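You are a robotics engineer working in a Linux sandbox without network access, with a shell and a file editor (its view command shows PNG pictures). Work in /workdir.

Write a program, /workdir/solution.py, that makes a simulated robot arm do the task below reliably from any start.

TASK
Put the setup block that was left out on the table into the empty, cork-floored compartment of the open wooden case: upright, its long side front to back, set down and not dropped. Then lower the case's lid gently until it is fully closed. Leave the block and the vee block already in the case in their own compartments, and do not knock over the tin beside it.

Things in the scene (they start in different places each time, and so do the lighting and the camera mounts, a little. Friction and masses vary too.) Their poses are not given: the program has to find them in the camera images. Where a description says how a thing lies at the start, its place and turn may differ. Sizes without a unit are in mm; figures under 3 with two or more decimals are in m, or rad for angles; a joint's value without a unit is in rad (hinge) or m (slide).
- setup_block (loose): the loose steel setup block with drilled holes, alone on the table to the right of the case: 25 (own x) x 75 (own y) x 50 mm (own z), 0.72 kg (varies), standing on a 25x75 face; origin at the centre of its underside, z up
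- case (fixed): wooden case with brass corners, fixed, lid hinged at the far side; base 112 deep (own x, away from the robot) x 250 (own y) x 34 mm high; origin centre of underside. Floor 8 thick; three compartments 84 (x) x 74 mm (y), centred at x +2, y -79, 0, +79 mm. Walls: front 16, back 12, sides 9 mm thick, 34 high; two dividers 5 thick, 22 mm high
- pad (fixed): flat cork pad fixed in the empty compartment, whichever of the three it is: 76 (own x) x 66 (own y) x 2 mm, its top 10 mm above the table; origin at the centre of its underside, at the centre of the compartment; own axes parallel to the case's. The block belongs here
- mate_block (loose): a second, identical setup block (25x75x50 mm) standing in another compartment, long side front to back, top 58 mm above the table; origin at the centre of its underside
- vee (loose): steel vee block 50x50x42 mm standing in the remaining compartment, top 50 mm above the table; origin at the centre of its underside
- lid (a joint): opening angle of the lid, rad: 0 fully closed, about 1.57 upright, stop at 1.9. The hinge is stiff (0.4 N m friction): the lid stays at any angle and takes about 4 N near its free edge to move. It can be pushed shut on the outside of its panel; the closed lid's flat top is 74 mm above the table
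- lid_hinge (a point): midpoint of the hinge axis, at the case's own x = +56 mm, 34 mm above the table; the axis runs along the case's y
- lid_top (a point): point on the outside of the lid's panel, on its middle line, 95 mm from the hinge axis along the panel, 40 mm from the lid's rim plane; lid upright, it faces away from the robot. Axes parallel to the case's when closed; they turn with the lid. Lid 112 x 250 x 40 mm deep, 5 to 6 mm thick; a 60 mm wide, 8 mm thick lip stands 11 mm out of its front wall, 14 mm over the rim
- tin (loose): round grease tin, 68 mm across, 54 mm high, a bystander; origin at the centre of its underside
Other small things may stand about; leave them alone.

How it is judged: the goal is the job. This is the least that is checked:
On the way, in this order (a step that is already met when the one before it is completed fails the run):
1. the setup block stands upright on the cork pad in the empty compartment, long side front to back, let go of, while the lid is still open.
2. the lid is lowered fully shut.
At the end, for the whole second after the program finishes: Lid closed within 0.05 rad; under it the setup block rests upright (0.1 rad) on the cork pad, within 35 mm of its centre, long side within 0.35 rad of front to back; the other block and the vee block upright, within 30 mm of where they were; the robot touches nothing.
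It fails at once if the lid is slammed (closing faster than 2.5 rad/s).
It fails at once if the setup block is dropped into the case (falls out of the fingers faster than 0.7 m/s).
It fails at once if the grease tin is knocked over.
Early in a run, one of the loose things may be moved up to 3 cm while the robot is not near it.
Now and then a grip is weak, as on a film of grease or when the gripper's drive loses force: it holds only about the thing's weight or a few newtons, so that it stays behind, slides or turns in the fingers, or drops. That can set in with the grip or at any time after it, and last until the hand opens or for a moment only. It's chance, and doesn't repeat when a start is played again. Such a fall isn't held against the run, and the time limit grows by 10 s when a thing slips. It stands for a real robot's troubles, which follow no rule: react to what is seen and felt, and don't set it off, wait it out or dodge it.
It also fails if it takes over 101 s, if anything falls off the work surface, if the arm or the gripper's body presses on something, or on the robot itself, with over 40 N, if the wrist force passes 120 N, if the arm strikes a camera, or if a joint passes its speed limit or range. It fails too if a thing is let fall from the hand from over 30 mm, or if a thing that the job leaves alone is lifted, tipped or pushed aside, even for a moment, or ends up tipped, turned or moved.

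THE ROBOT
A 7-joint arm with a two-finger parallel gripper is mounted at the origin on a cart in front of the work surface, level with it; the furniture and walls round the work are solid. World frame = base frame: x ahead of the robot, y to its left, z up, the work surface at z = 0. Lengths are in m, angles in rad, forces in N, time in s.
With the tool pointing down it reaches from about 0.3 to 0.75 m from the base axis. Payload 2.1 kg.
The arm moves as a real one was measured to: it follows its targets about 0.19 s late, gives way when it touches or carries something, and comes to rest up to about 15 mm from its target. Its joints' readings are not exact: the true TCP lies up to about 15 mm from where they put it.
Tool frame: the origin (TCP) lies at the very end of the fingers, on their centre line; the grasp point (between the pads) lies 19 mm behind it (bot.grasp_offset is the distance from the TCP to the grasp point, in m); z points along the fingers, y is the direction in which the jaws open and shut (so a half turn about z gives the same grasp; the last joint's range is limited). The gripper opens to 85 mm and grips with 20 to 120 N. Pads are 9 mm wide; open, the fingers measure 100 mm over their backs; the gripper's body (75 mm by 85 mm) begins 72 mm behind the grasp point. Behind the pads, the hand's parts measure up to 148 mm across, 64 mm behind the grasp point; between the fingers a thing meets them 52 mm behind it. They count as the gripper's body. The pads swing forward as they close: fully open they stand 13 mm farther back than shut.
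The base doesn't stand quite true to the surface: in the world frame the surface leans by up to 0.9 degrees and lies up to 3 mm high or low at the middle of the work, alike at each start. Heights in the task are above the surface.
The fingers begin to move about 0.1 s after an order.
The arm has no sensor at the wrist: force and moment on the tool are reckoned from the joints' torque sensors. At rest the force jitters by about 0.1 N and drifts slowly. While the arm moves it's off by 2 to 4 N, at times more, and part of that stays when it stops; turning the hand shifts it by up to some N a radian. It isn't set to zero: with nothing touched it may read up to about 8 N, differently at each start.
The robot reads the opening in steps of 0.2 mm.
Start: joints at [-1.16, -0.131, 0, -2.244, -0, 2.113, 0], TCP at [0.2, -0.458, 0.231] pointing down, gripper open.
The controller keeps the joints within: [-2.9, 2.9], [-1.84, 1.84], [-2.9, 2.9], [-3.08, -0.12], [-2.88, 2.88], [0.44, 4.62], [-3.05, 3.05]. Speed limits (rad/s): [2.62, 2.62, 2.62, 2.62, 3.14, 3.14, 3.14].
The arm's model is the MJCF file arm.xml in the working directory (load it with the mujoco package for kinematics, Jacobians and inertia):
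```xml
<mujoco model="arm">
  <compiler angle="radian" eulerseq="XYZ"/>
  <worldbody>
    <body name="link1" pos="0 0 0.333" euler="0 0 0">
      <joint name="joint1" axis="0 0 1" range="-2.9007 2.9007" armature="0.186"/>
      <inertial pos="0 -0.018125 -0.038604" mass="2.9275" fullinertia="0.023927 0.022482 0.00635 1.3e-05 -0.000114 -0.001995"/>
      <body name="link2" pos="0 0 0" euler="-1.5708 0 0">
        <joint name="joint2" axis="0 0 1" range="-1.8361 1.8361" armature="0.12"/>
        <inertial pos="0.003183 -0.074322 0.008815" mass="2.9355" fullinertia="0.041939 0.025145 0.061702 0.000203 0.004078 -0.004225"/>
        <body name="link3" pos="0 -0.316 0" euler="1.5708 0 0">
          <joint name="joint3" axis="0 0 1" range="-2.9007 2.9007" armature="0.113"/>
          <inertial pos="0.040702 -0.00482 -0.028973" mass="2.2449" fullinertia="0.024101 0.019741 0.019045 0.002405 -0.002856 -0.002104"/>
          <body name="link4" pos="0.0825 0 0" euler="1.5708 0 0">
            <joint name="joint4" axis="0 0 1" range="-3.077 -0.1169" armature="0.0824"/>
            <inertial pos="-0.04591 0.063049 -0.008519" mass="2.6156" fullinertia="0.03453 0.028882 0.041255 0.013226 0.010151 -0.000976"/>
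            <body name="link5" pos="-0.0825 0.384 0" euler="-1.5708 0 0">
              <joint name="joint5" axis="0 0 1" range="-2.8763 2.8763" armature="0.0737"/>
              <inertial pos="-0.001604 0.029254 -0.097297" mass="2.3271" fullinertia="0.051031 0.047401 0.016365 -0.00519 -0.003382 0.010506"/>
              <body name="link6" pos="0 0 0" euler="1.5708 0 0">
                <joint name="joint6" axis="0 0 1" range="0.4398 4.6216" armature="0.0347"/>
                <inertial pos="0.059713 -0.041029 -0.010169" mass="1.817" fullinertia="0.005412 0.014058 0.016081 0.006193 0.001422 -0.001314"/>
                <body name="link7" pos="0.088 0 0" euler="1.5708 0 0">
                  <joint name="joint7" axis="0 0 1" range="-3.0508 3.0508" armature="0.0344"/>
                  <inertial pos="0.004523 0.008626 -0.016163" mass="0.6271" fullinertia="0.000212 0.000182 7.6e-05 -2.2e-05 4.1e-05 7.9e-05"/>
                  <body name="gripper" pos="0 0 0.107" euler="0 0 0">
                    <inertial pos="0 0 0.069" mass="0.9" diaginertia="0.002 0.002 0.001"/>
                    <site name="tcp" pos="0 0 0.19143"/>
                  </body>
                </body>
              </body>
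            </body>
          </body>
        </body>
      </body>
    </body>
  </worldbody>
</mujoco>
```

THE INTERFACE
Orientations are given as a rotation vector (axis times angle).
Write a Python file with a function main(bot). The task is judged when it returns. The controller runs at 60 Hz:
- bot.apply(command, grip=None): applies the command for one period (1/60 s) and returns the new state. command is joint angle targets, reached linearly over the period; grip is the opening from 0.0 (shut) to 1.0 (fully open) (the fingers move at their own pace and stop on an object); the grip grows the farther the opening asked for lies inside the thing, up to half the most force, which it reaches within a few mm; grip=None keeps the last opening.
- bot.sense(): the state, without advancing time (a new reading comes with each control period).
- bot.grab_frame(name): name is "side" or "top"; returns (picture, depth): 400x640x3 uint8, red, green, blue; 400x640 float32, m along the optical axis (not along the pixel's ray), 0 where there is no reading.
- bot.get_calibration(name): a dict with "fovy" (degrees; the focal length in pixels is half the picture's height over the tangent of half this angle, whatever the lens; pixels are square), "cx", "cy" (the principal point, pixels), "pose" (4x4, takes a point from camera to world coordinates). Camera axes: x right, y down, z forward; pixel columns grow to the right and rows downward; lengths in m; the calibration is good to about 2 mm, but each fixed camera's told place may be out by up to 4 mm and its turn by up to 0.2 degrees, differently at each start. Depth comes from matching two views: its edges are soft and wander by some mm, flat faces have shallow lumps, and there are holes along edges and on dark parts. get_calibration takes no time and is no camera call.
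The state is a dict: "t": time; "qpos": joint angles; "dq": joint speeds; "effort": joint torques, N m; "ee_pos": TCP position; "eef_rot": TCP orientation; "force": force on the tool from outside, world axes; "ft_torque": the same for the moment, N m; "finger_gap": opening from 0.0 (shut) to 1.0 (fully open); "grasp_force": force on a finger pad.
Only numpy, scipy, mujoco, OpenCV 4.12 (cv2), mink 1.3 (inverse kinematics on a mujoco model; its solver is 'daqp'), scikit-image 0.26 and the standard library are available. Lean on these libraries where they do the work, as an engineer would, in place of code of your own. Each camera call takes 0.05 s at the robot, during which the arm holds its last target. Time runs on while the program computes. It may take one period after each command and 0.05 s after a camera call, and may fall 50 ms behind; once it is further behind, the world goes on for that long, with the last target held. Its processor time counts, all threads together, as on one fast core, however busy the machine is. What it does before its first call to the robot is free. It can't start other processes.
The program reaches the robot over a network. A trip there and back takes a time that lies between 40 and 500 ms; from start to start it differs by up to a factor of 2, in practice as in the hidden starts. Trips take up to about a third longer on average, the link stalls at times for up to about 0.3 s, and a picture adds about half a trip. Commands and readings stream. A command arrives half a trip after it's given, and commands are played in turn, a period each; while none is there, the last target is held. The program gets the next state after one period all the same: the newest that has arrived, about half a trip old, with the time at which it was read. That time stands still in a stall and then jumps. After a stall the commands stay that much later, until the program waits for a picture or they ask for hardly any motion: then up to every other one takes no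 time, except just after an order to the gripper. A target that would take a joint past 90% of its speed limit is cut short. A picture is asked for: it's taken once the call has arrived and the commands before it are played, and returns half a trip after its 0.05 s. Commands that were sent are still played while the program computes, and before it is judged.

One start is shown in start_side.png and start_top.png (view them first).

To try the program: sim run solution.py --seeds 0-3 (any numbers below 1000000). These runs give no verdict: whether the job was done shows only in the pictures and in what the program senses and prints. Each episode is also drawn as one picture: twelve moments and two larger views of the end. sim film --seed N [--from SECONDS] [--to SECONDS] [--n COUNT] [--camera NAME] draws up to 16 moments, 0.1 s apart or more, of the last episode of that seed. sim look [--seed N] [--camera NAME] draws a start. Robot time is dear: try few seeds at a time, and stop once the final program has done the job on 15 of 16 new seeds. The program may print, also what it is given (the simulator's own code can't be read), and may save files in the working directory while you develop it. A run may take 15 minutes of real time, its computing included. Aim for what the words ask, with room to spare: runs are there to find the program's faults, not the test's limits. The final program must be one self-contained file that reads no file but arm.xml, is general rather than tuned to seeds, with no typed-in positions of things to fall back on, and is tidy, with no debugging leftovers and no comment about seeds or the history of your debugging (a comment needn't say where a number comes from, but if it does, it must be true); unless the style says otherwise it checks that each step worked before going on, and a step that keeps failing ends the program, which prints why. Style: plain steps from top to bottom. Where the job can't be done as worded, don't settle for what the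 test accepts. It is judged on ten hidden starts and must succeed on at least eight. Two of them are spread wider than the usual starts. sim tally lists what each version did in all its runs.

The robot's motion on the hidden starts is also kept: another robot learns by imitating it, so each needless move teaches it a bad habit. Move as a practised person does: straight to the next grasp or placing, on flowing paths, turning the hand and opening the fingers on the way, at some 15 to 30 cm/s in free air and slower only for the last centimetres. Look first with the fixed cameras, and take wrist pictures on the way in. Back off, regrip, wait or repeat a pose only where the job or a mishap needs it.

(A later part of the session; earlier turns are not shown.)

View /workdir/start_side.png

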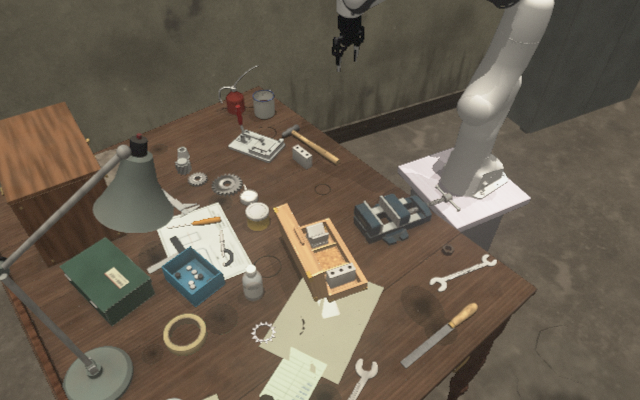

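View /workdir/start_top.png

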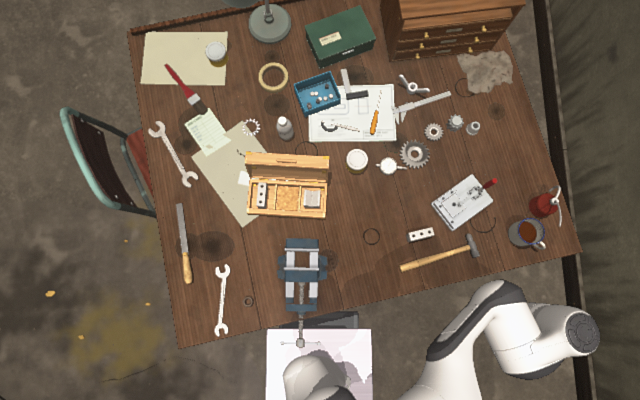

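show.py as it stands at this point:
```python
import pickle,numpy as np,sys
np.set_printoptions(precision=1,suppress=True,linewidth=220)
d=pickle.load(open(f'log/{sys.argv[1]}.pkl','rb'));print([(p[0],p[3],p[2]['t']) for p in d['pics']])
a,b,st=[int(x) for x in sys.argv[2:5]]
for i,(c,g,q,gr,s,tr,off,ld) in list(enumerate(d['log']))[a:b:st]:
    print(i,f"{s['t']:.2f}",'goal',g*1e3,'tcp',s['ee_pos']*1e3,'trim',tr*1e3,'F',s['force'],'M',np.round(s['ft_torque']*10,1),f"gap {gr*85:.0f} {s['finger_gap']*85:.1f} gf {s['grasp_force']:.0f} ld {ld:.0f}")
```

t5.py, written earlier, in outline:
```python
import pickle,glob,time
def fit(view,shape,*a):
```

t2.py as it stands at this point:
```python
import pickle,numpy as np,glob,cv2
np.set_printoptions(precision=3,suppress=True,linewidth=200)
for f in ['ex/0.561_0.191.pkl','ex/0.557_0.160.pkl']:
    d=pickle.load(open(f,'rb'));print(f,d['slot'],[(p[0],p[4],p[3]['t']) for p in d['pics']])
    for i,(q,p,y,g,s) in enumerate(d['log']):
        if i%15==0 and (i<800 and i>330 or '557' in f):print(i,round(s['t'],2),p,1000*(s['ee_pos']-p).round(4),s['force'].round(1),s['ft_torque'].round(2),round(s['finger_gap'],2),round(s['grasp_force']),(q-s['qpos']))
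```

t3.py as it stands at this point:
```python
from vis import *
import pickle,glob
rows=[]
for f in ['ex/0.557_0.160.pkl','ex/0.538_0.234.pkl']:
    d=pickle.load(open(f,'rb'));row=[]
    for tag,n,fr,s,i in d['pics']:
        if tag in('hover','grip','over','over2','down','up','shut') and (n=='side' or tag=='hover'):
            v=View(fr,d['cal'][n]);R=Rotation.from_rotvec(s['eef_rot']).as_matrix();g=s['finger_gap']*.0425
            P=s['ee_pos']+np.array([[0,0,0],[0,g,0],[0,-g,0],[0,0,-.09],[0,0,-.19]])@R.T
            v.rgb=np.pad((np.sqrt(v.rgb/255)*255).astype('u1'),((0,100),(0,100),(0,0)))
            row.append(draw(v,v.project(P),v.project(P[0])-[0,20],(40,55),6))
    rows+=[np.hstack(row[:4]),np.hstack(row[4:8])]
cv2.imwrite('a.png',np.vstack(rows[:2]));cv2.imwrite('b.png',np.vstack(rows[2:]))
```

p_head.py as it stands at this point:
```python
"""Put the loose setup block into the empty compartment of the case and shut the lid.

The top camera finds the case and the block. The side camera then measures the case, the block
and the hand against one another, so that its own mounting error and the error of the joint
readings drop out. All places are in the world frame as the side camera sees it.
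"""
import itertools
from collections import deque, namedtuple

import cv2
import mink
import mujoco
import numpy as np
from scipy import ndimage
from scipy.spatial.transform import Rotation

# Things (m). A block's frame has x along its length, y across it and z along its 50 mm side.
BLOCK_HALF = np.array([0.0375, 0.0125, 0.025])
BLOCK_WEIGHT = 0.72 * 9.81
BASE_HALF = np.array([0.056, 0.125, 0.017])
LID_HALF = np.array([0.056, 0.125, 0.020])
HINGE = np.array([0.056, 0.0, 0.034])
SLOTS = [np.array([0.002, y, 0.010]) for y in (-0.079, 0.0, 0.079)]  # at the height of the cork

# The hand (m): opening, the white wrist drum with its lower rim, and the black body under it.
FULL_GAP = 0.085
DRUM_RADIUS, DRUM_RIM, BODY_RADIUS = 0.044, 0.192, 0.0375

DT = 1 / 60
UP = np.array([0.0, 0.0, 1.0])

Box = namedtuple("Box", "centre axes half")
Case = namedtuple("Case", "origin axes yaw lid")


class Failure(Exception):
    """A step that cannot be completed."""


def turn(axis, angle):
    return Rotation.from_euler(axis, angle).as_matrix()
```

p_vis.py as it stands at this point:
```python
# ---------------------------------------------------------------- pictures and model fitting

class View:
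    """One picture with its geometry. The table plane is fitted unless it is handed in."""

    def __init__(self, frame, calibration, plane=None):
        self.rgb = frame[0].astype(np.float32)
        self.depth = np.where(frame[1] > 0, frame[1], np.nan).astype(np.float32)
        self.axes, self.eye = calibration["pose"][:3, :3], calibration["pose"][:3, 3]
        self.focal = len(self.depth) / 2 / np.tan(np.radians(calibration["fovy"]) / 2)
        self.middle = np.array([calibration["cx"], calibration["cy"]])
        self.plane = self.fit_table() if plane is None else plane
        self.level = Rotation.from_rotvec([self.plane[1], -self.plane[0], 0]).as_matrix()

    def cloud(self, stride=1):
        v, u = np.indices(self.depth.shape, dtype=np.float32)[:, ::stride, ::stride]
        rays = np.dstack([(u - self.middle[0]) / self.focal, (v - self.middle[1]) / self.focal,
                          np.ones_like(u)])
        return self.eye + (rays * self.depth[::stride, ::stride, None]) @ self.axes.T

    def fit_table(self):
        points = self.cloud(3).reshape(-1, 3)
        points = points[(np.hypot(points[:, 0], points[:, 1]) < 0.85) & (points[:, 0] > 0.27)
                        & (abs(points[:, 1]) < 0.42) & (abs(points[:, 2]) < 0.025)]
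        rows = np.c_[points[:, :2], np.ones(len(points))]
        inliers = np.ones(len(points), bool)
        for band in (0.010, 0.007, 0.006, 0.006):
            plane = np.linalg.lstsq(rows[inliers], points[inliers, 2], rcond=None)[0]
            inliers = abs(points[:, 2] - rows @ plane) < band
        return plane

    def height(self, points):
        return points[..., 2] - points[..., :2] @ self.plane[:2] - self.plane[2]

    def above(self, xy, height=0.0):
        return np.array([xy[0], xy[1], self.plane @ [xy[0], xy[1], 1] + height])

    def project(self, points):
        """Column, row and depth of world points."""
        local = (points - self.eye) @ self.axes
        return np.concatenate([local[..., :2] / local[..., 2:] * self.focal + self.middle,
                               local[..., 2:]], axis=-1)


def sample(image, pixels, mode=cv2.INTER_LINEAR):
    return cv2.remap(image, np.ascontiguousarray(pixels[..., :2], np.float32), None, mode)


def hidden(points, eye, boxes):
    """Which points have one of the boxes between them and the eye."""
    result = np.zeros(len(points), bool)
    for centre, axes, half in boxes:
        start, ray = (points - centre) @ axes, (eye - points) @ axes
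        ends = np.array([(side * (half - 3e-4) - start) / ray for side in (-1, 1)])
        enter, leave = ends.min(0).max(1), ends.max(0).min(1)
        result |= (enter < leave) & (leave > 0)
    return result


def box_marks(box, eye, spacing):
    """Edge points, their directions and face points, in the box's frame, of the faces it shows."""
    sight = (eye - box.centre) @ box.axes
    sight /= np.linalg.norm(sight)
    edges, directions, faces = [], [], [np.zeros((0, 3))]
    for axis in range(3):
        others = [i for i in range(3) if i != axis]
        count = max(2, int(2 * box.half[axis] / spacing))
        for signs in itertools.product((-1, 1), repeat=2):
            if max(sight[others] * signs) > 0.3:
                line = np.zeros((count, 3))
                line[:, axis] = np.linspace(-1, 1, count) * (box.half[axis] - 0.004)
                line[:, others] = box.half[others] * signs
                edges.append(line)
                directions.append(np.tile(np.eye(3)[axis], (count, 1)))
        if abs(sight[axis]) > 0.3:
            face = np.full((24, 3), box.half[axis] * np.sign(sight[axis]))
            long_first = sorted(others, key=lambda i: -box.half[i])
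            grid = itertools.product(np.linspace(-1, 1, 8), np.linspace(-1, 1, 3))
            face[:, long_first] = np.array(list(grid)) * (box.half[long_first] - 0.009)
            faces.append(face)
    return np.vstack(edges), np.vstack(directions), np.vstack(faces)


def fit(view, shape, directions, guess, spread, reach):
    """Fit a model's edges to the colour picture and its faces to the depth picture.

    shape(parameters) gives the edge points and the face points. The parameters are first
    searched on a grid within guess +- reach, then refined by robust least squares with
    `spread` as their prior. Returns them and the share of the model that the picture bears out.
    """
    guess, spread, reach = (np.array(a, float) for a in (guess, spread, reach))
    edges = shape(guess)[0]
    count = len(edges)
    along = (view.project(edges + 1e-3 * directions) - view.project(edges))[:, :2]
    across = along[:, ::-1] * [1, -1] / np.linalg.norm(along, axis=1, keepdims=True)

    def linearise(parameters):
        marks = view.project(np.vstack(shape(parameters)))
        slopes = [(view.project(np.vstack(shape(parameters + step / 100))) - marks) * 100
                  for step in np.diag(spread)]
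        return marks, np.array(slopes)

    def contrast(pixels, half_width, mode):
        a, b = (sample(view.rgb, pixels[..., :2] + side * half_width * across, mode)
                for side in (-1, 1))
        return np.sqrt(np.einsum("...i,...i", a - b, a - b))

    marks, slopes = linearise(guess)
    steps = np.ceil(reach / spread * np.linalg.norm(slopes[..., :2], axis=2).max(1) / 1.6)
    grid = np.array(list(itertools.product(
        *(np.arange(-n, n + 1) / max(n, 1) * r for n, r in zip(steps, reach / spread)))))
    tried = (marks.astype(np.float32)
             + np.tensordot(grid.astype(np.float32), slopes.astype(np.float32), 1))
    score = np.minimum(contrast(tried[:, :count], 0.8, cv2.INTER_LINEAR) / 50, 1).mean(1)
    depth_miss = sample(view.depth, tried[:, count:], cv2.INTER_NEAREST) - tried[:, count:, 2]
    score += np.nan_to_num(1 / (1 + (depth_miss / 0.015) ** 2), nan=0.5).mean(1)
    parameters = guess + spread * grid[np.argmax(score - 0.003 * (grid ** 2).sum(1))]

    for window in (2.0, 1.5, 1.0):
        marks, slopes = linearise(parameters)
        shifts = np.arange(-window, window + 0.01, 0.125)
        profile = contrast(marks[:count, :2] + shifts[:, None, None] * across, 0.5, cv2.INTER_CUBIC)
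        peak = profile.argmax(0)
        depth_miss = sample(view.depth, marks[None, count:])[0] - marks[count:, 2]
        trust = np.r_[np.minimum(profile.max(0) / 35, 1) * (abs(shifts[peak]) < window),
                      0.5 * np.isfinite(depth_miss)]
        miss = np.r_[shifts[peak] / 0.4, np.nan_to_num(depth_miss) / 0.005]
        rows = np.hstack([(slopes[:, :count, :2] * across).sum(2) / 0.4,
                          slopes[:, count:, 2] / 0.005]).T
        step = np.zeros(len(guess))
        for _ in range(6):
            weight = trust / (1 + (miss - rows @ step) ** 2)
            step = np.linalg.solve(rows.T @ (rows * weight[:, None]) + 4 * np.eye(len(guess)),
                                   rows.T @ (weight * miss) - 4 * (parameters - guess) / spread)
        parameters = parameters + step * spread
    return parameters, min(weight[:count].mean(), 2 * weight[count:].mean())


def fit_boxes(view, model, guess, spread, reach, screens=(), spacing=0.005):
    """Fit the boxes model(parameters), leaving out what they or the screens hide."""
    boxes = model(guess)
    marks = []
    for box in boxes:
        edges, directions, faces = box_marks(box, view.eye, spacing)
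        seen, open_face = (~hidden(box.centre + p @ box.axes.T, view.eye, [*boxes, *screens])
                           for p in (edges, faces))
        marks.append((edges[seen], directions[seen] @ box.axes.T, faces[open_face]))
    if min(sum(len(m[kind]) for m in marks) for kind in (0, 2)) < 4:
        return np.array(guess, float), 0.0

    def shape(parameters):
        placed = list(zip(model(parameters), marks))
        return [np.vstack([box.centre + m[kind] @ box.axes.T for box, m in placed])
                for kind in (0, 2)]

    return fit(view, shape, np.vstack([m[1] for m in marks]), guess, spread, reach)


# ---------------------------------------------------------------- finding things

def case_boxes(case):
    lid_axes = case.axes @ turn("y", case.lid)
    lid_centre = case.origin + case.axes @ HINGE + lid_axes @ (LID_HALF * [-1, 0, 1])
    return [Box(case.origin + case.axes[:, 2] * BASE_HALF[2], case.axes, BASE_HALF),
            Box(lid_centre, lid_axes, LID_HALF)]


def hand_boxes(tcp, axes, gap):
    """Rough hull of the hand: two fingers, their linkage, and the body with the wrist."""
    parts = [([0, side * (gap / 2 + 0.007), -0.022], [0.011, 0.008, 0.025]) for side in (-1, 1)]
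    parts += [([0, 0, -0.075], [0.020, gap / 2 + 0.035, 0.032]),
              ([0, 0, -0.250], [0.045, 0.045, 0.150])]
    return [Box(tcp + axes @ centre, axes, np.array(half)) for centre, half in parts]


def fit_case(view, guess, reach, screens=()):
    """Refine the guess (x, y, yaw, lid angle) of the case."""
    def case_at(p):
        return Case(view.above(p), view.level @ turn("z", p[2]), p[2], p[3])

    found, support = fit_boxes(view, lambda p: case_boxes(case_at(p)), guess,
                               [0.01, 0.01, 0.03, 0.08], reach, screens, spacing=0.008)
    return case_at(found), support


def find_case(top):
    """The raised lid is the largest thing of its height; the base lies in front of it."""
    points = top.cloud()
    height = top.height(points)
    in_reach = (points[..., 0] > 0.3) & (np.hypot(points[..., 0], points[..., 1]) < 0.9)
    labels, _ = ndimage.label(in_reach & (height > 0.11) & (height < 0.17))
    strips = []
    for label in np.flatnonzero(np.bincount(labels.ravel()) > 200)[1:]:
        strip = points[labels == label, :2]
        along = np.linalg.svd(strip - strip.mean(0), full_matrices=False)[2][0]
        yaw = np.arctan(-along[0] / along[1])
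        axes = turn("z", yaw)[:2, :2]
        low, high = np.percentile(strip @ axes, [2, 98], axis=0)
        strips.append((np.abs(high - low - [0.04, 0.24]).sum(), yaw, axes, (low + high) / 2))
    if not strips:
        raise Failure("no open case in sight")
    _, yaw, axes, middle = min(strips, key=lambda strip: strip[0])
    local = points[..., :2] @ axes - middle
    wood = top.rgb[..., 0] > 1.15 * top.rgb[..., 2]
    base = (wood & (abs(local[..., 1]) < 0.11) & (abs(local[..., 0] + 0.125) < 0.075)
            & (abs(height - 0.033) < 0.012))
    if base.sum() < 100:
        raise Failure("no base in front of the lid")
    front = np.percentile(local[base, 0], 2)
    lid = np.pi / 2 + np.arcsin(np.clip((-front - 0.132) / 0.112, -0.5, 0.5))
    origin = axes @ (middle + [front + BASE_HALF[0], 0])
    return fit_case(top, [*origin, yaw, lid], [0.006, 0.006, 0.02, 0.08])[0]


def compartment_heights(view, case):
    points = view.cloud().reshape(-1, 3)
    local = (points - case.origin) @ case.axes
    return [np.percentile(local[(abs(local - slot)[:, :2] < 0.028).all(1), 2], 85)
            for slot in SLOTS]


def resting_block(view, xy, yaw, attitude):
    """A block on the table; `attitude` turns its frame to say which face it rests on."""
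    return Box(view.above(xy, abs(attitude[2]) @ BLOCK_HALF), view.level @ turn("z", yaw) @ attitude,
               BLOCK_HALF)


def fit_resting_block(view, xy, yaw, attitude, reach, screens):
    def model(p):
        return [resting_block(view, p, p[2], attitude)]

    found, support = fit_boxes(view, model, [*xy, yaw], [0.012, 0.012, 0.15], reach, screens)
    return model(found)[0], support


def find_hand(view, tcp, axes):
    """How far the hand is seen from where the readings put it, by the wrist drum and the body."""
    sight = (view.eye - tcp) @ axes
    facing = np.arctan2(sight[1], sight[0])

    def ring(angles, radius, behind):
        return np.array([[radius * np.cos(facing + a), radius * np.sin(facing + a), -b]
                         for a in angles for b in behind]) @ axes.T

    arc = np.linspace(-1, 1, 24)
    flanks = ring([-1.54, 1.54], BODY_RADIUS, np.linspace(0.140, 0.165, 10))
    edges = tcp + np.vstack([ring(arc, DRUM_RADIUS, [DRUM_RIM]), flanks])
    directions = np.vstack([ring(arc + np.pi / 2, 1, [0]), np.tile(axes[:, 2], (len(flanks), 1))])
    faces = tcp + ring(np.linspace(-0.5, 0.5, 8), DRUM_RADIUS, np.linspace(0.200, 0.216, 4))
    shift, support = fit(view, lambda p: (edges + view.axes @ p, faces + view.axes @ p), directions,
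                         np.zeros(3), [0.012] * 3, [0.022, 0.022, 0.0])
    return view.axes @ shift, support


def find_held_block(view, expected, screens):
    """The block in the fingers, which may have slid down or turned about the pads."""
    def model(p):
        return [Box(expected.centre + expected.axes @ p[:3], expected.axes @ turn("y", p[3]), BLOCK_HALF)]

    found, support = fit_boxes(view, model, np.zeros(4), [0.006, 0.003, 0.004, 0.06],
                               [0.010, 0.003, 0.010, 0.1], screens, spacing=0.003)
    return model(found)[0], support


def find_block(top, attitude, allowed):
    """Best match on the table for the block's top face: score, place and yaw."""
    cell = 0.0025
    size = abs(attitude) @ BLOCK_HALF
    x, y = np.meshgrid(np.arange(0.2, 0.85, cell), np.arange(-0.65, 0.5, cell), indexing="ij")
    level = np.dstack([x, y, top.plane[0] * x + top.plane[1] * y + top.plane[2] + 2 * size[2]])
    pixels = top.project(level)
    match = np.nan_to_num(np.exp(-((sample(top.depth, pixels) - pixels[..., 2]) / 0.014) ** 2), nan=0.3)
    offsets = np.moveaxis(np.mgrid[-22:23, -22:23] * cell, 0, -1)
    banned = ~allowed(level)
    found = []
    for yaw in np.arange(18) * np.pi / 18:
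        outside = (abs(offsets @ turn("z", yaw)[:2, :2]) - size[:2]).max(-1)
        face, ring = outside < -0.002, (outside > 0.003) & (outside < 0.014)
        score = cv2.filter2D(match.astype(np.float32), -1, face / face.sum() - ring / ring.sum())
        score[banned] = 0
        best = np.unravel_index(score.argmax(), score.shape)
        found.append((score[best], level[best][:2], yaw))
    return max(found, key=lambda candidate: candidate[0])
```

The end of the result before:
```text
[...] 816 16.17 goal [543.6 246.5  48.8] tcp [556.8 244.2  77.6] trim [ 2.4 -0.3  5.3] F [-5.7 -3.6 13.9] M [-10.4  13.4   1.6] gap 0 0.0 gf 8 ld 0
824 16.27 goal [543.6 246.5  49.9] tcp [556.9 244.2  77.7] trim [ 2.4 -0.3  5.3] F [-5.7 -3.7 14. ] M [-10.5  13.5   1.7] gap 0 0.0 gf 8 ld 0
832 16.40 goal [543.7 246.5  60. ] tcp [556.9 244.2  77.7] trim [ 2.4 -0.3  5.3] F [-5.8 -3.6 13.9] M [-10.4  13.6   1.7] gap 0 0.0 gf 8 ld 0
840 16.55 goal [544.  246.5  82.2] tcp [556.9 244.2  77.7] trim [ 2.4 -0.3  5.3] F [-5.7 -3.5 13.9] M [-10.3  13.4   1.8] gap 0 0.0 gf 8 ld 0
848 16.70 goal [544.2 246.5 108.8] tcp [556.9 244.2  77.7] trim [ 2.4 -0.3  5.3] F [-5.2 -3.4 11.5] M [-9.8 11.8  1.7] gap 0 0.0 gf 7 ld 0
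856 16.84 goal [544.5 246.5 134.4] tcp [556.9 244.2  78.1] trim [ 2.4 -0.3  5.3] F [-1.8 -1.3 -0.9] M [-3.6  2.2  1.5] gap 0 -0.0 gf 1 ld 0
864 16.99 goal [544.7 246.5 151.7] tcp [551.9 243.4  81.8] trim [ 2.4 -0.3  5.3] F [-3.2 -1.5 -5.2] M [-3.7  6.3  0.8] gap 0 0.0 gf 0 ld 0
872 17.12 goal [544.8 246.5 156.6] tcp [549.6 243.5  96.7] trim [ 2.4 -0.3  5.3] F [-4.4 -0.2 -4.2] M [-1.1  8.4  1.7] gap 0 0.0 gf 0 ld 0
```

```bash
cd /workdir; python show.py 141416 500 520 1; python show.py 30412 455 530 4; sed -i 's/0.044, 0.192, 0.0375/0.044, 0.199, 0.0368/; s/np.linspace(0.140, 0.165, 10)/np.linspace(0.147, 0.170, 10)/; s/np.linspace(0.200, 0.216, 4)/np.linspace(0.207, 0.223, 4)/' p_head.py p_vis.py
cat > t6.py <<'E'
from t5 import *
row=[]
for f in ['ex/0.557_0.160.pkl','ex/0.538_0.234.pkl','ex/0.561_0.191.pkl']:
    d=pickle.load(open(f,'rb'));r=[]
    for tag,n,fr,s,i in d['pics'][2:]:
        if n=='side' and tag in('hover','up','shut'):
            v=View(fr,d['cal'][n]);R=Rotation.from_rotvec(s['eef_rot']).as_matrix();off,sup=find_hand(v,s['ee_pos'],R);g=s['finger_gap']*.0425;sw={'hover':.013,'up':.004,'shut':0}[tag]
            P=s['ee_pos']+off+np.array([[x,y*(g+t),-sw] for x in(-.0045,.0045) for y in(-1,1) for t in(0,.0075)])@R.T
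            r.append(draw(v,v.project(P),v.project(P.mean(0))-[0,5,0],(25,20),12));print(off*1e3,sup)
    row.append(np.hstack(r))
cv2.imwrite('a.png',np.vstack(row))
E
python t6.py
```

View /workdir/a.png

```text
[('top', 0, 0.3333), ('side', 0, 0.8333), ('side', 135, 4.2), ('side', 399, 9.2333), ('side', 879, 17.6917)]
500 10.93 goal [578.7 268.1  16.4] tcp [577.8 264.1  26.9] trim [ 2.4 -0.3  5.3] F [-5.2  0.4 -8.8] M [1.1 8.8 2.4] gap 0 23.5 gf 59 ld 6
501 10.94 goal [578.7 268.1  16.4] tcp [577.9 264.2  26.1] trim [ 2.4 -0.3  5.3] F [-5.1  0.5 -9.1] M [1.1 8.7 2.3] gap 0 23.5 gf 59 ld 5
502 10.96 goal [578.7 268.1  16.4] tcp [577.9 264.2  25.3] trim [ 2.4 -0.3  5.3] F [-4.8  0.6 -9.2] M [1.3 8.3 2.2] gap 0 23.5 gf 59 ld 5
503 10.97 goal [578.7 268.1  16.4] tcp [578.  264.2  24.5] trim [ 2.4 -0.3  5.3] F [-4.6  0.4 -9.3] M [1.  7.8 2. ] gap 0 23.5 gf 59 ld 4
504 10.99 goal [578.7 268.1  16.4] tcp [578.1 264.3  23.7] trim [ 2.4 -0.3  5.3] F [-4.5  0.5 -9.6] M [0.9 7.6 2. ] gap 0 23.5 gf 59 ld 4
505 11.01 goal [578.7 268.1  16.4] tcp [578.1 264.3  23. ] trim [ 2.4 -0.3  5.3] F [-4.6  0.4 -9.9] M [0.9 7.9 1.9] gap 0 23.5 gf 59 ld 3
506 11.03 goal [578.7 268.1  16.4] tcp [578.2 264.3  22.3] trim [ 2.4 -0.3  5.3] F [-4.6  0.2 -9.8] M [0.5 8.  1.8] gap 0 23.5 gf 59 ld 3
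507 11.03 goal [578.7 268.1  16.4] tcp [578.2 264.3  22. ] trim [ 2.4 -0.3  5.3] F [-4.7  0.3 -9.9] M [0.6 8.1 1.9] gap 0 23.5 gf 59 ld 2
508 11.04 goal [578.7 268.1  16.4] tcp [578.2 264.3  21.7] trim [ 2.4 -0.3  5.3] F [-4.7  0.2 -9.8] M [0.4 8.  1.9] gap 0 23.5 gf 59 ld 2
509 11.06 goal [578.7 268.1  16.4] tcp [578.3 264.4  21.1] trim [ 2.4 -0.3  5.3] F [-4.6  0.1 -9.7] M [0.6 7.8 2. ] gap 0 23.5 gf 59 ld 1
510 11.07 goal [578.7 268.1  16.4] tcp [578.4 264.4  20.6] trim [ 2.4 -0.3  5.3] F [-13.3  -3.   20.8] M [-7.3 33.9  2.4] gap 0 23.5 gf 64 ld 1
511 11.09 goal [578.7 268.1  16.4] tcp [578.5 264.5  20.7] trim [ 2.4 -0.3  5.3] F [-7.1 -0.7 -8.9] M [-1.7 13.5  2.1] gap 40 23.5 gf 59 ld 0
512 11.11 goal [578.7 268.1  16.4] tcp [578.9 264.6  20.9] trim [ 2.4 -0.3  5.3] F [-4.8 -0.  -9.9] M [-0.4  8.2  2.3] gap 40 23.5 gf 59 ld 0
513 11.12 goal [578.7 268.1  16.4] tcp [579.2 264.8  21. ] trim [ 2.4 -0.3  5.3] F [ -5.    0.  -10.1] M [0.2 8.4 2.2] gap 40 23.5 gf 59 ld 0
514 11.14 goal [578.7 268.1  16.4] tcp [579.4 264.9  21.1] trim [ 2.4 -0.3  5.3] F [ -5.5  -0.2 -10.1] M [-0.4  9.1  2.3] gap 40 23.5 gf 59 ld 0
515 11.16 goal [578.7 268.1  16.4] tcp [579.6 265.   21.1] trim [ 2.4 -0.3  5.3] F [ -5.7  -0.3 -10.4] M [-1.1  9.9  2.2] gap 40 23.5 gf 59 ld 0
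516 11.17 goal [578.7 268.1  16.4] tcp [579.7 265.   21.1] trim [ 2.4 -0.3  5.3] F [ -5.6  -0.4 -10.4] M [-1.1  9.8  2.4] gap 40 23.5 gf 59 ld 0
517 11.18 goal [578.7 268.1  16.4] tcp [579.8 265.   21.1] trim [ 2.4 -0.3  5.3] F [ -5.5  -0.3 -10.5] M [-1.   9.8  2.4] gap 40 23.5 gf 59 ld 0
518 11.20 goal [578.7 268.1  16.4] tcp [579.8 265.1  21.1] trim [ 2.4 -0.3  5.3] F [ -5.7  -0.3 -10.5] M [-1.2 10.2  2.3] gap 40 23.5 gf 59 ld 0
519 11.22 goal [578.7 268.1  16.4] tcp [579.8 265.   21. ] trim [ 2.4 -0.3  5.3] F [ -5.8  -0.2 -10.7] M [-0.9 10.1  2.6] gap 40 23.5 gf 59 ld 0
[('top', 0, 0.3083), ('side', 0, 0.825), ('side', 109, 4.2333), ('side', 378, 9.2167), ('side', 857, 17.7)]
455 10.50 goal [567.  152.2  27.1] tcp [566.2 152.   48.3] trim [ 0.5 -0.8  1.2] F [ 2.5  4.4 -4.6] M [ 1.1 -1.9  3.9] gap 0 23.3 gf 59 ld 7
459 10.59 goal [567.  152.2  24.2] tcp [566.3 152.   43.9] trim [ 0.6 -0.8  1.2] F [ 2.2  4.2 -5.4] M [ 1.2 -1.4  3.6] gap 0 23.3 gf 59 ld 7
463 10.66 goal [566.9 152.2  22.2] tcp [566.4 152.   40.8] trim [ 0.6 -0.8  1.2] F [ 2.3  4.  -5.4] M [ 1.1 -1.1  3.3] gap 0 23.3 gf 59 ld 7
467 10.70 goal [566.9 152.2  21.2] tcp [566.4 152.   39. ] trim [ 0.7 -0.8  1.2] F [ 2.2  4.  -5.8] M [ 1.3 -1.1  3.5] gap 0 23.3 gf 59 ld 7
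471 10.77 goal [566.9 152.2  21. ] tcp [566.4 152.   36.3] trim [ 0.7 -0.7  1.2] F [ 2.2  3.5 -5.6] M [ 1.  -1.   3.2] gap 0 23.3 gf 59 ld 7
475 10.84 goal [566.9 152.2  21. ] tcp [566.4 152.   33.4] trim [ 0.8 -0.7  1.2] F [ 2.9  4.  -5.1] M [ 1.2 -1.3  3.4] gap 0 23.3 gf 59 ld 7
479 10.93 goal [566.9 152.2  21. ] tcp [566.5 152.   29.8] trim [ 0.8 -0.7  1.2] F [ 2.7  3.8 -5.8] M [ 1.1 -1.1  3.4] gap 0 23.3 gf 59 ld 5
483 11.00 goal [566.9 152.2  21. ] tcp [566.5 152.   27.2] trim [ 0.8 -0.7  1.2] F [ 2.8  4.  -5.9] M [ 1.1 -1.1  3.7] gap 0 23.3 gf 59 ld 3
487 11.02 goal [566.9 152.2  21. ] tcp [566.5 152.   26.6] trim [ 0.8 -0.7  1.2] F [ 3.   4.3 -5.8] M [ 1.1 -1.1  3.7] gap 0 23.3 gf 59 ld 1
491 11.08 goal [566.9 152.2  21. ] tcp [566.6 152.1  24.7] trim [ 0.8 -0.7  1.2] F [1.6 4.3 3.7] M [-0.9  5.6  3.8] gap 0 23.3 gf 60 ld 0
495 11.18 goal [566.9 152.2  21. ] tcp [567.1 152.2  25. ] trim [ 0.8 -0.7  1.2] F [ 2.7  4.2 -5.4] M [ 1.2 -0.3  3.5] gap 40 23.3 gf 59 ld 0
499 11.25 goal [566.9 152.2  21. ] tcp [567.1 152.2  25. ] trim [ 0.8 -0.7  1.2] F [ 2.7  4.1 -5.3] M [ 1.2 -0.5  3.6] gap 40 23.3 gf 59 ld 0
503 11.30 goal [566.9 152.2  21. ] tcp [567.1 152.2  25. ] trim [ 0.8 -0.7  1.2] F [ 2.6  4.1 -5.3] M [ 1.2 -0.2  3.5] gap 40 23.3 gf 59 ld 0
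507 11.37 goal [566.9 152.2  21. ] tcp [567.  152.2  24.8] trim [ 0.8 -0.7  1.2] F [ 3.6  4.4 -2.9] M [ 1.6 -2.   3.6] gap 40 23.3 gf 59 ld 0
511 11.43 goal [566.9 152.2  21. ] tcp [566.9 152.2  24.7] trim [ 0.8 -0.7  1.2] F [ 3.8  4.5 -1.3] M [ 1.9 -2.5  3.5] gap 40 23.3 gf 60 ld 0
515 11.51 goal [566.9 152.2  21. ] tcp [566.9 152.1  24.6] trim [ 0.8 -0.7  1.2] F [4.4 4.5 0.9] M [ 2.  -3.4  3.5] gap 40 23.3 gf 60 ld 0
519 11.57 goal [566.9 152.2  21. ] tcp [566.8 152.1  24.5] trim [ 0.8 -0.7  1.2] F [ 2.4  3.8 -0.3] M [1.1 0.6 3.5] gap 40 25.7 gf 0 ld 0
523 11.65 goal [566.9 152.2  21. ] tcp [566.4 152.   23.6] trim [ 0.8 -0.7  1.2] F [ 2.8  3.7 -0.1] M [ 1.3 -0.1  3.2] gap 40 36.6 gf 0 ld 0
527 11.72 goal [566.9 152.2  21.1] tcp [566.  151.9  22.8] trim [ 0.8 -0.7  1.2] F [ 3.   3.7 -0.2] M [ 1.2 -0.5  3.3] gap 40 39.9 gf 0 ld 0
[1.4 9.4 2.6] 0.6865361653319061
[-0.1  5.6  1. ] 0.6467775874789895
[-0.8  4.7 -0. ] 0.6987877401479886
[ 2.7  5.5 -9. ] 0.7044381567675907
[ 2.7  6.6 -6.4] 0.5316374952806664
[ 3.5  7.7 -4.7] 0.5280769550819479
[-3.1  7.4 -6.4] 0.5900509591625803
[-3.2  3.4 -9.7] 0.5484593542765469
[ -3.7   3.2 -10.7] 0.5112876300587553
```

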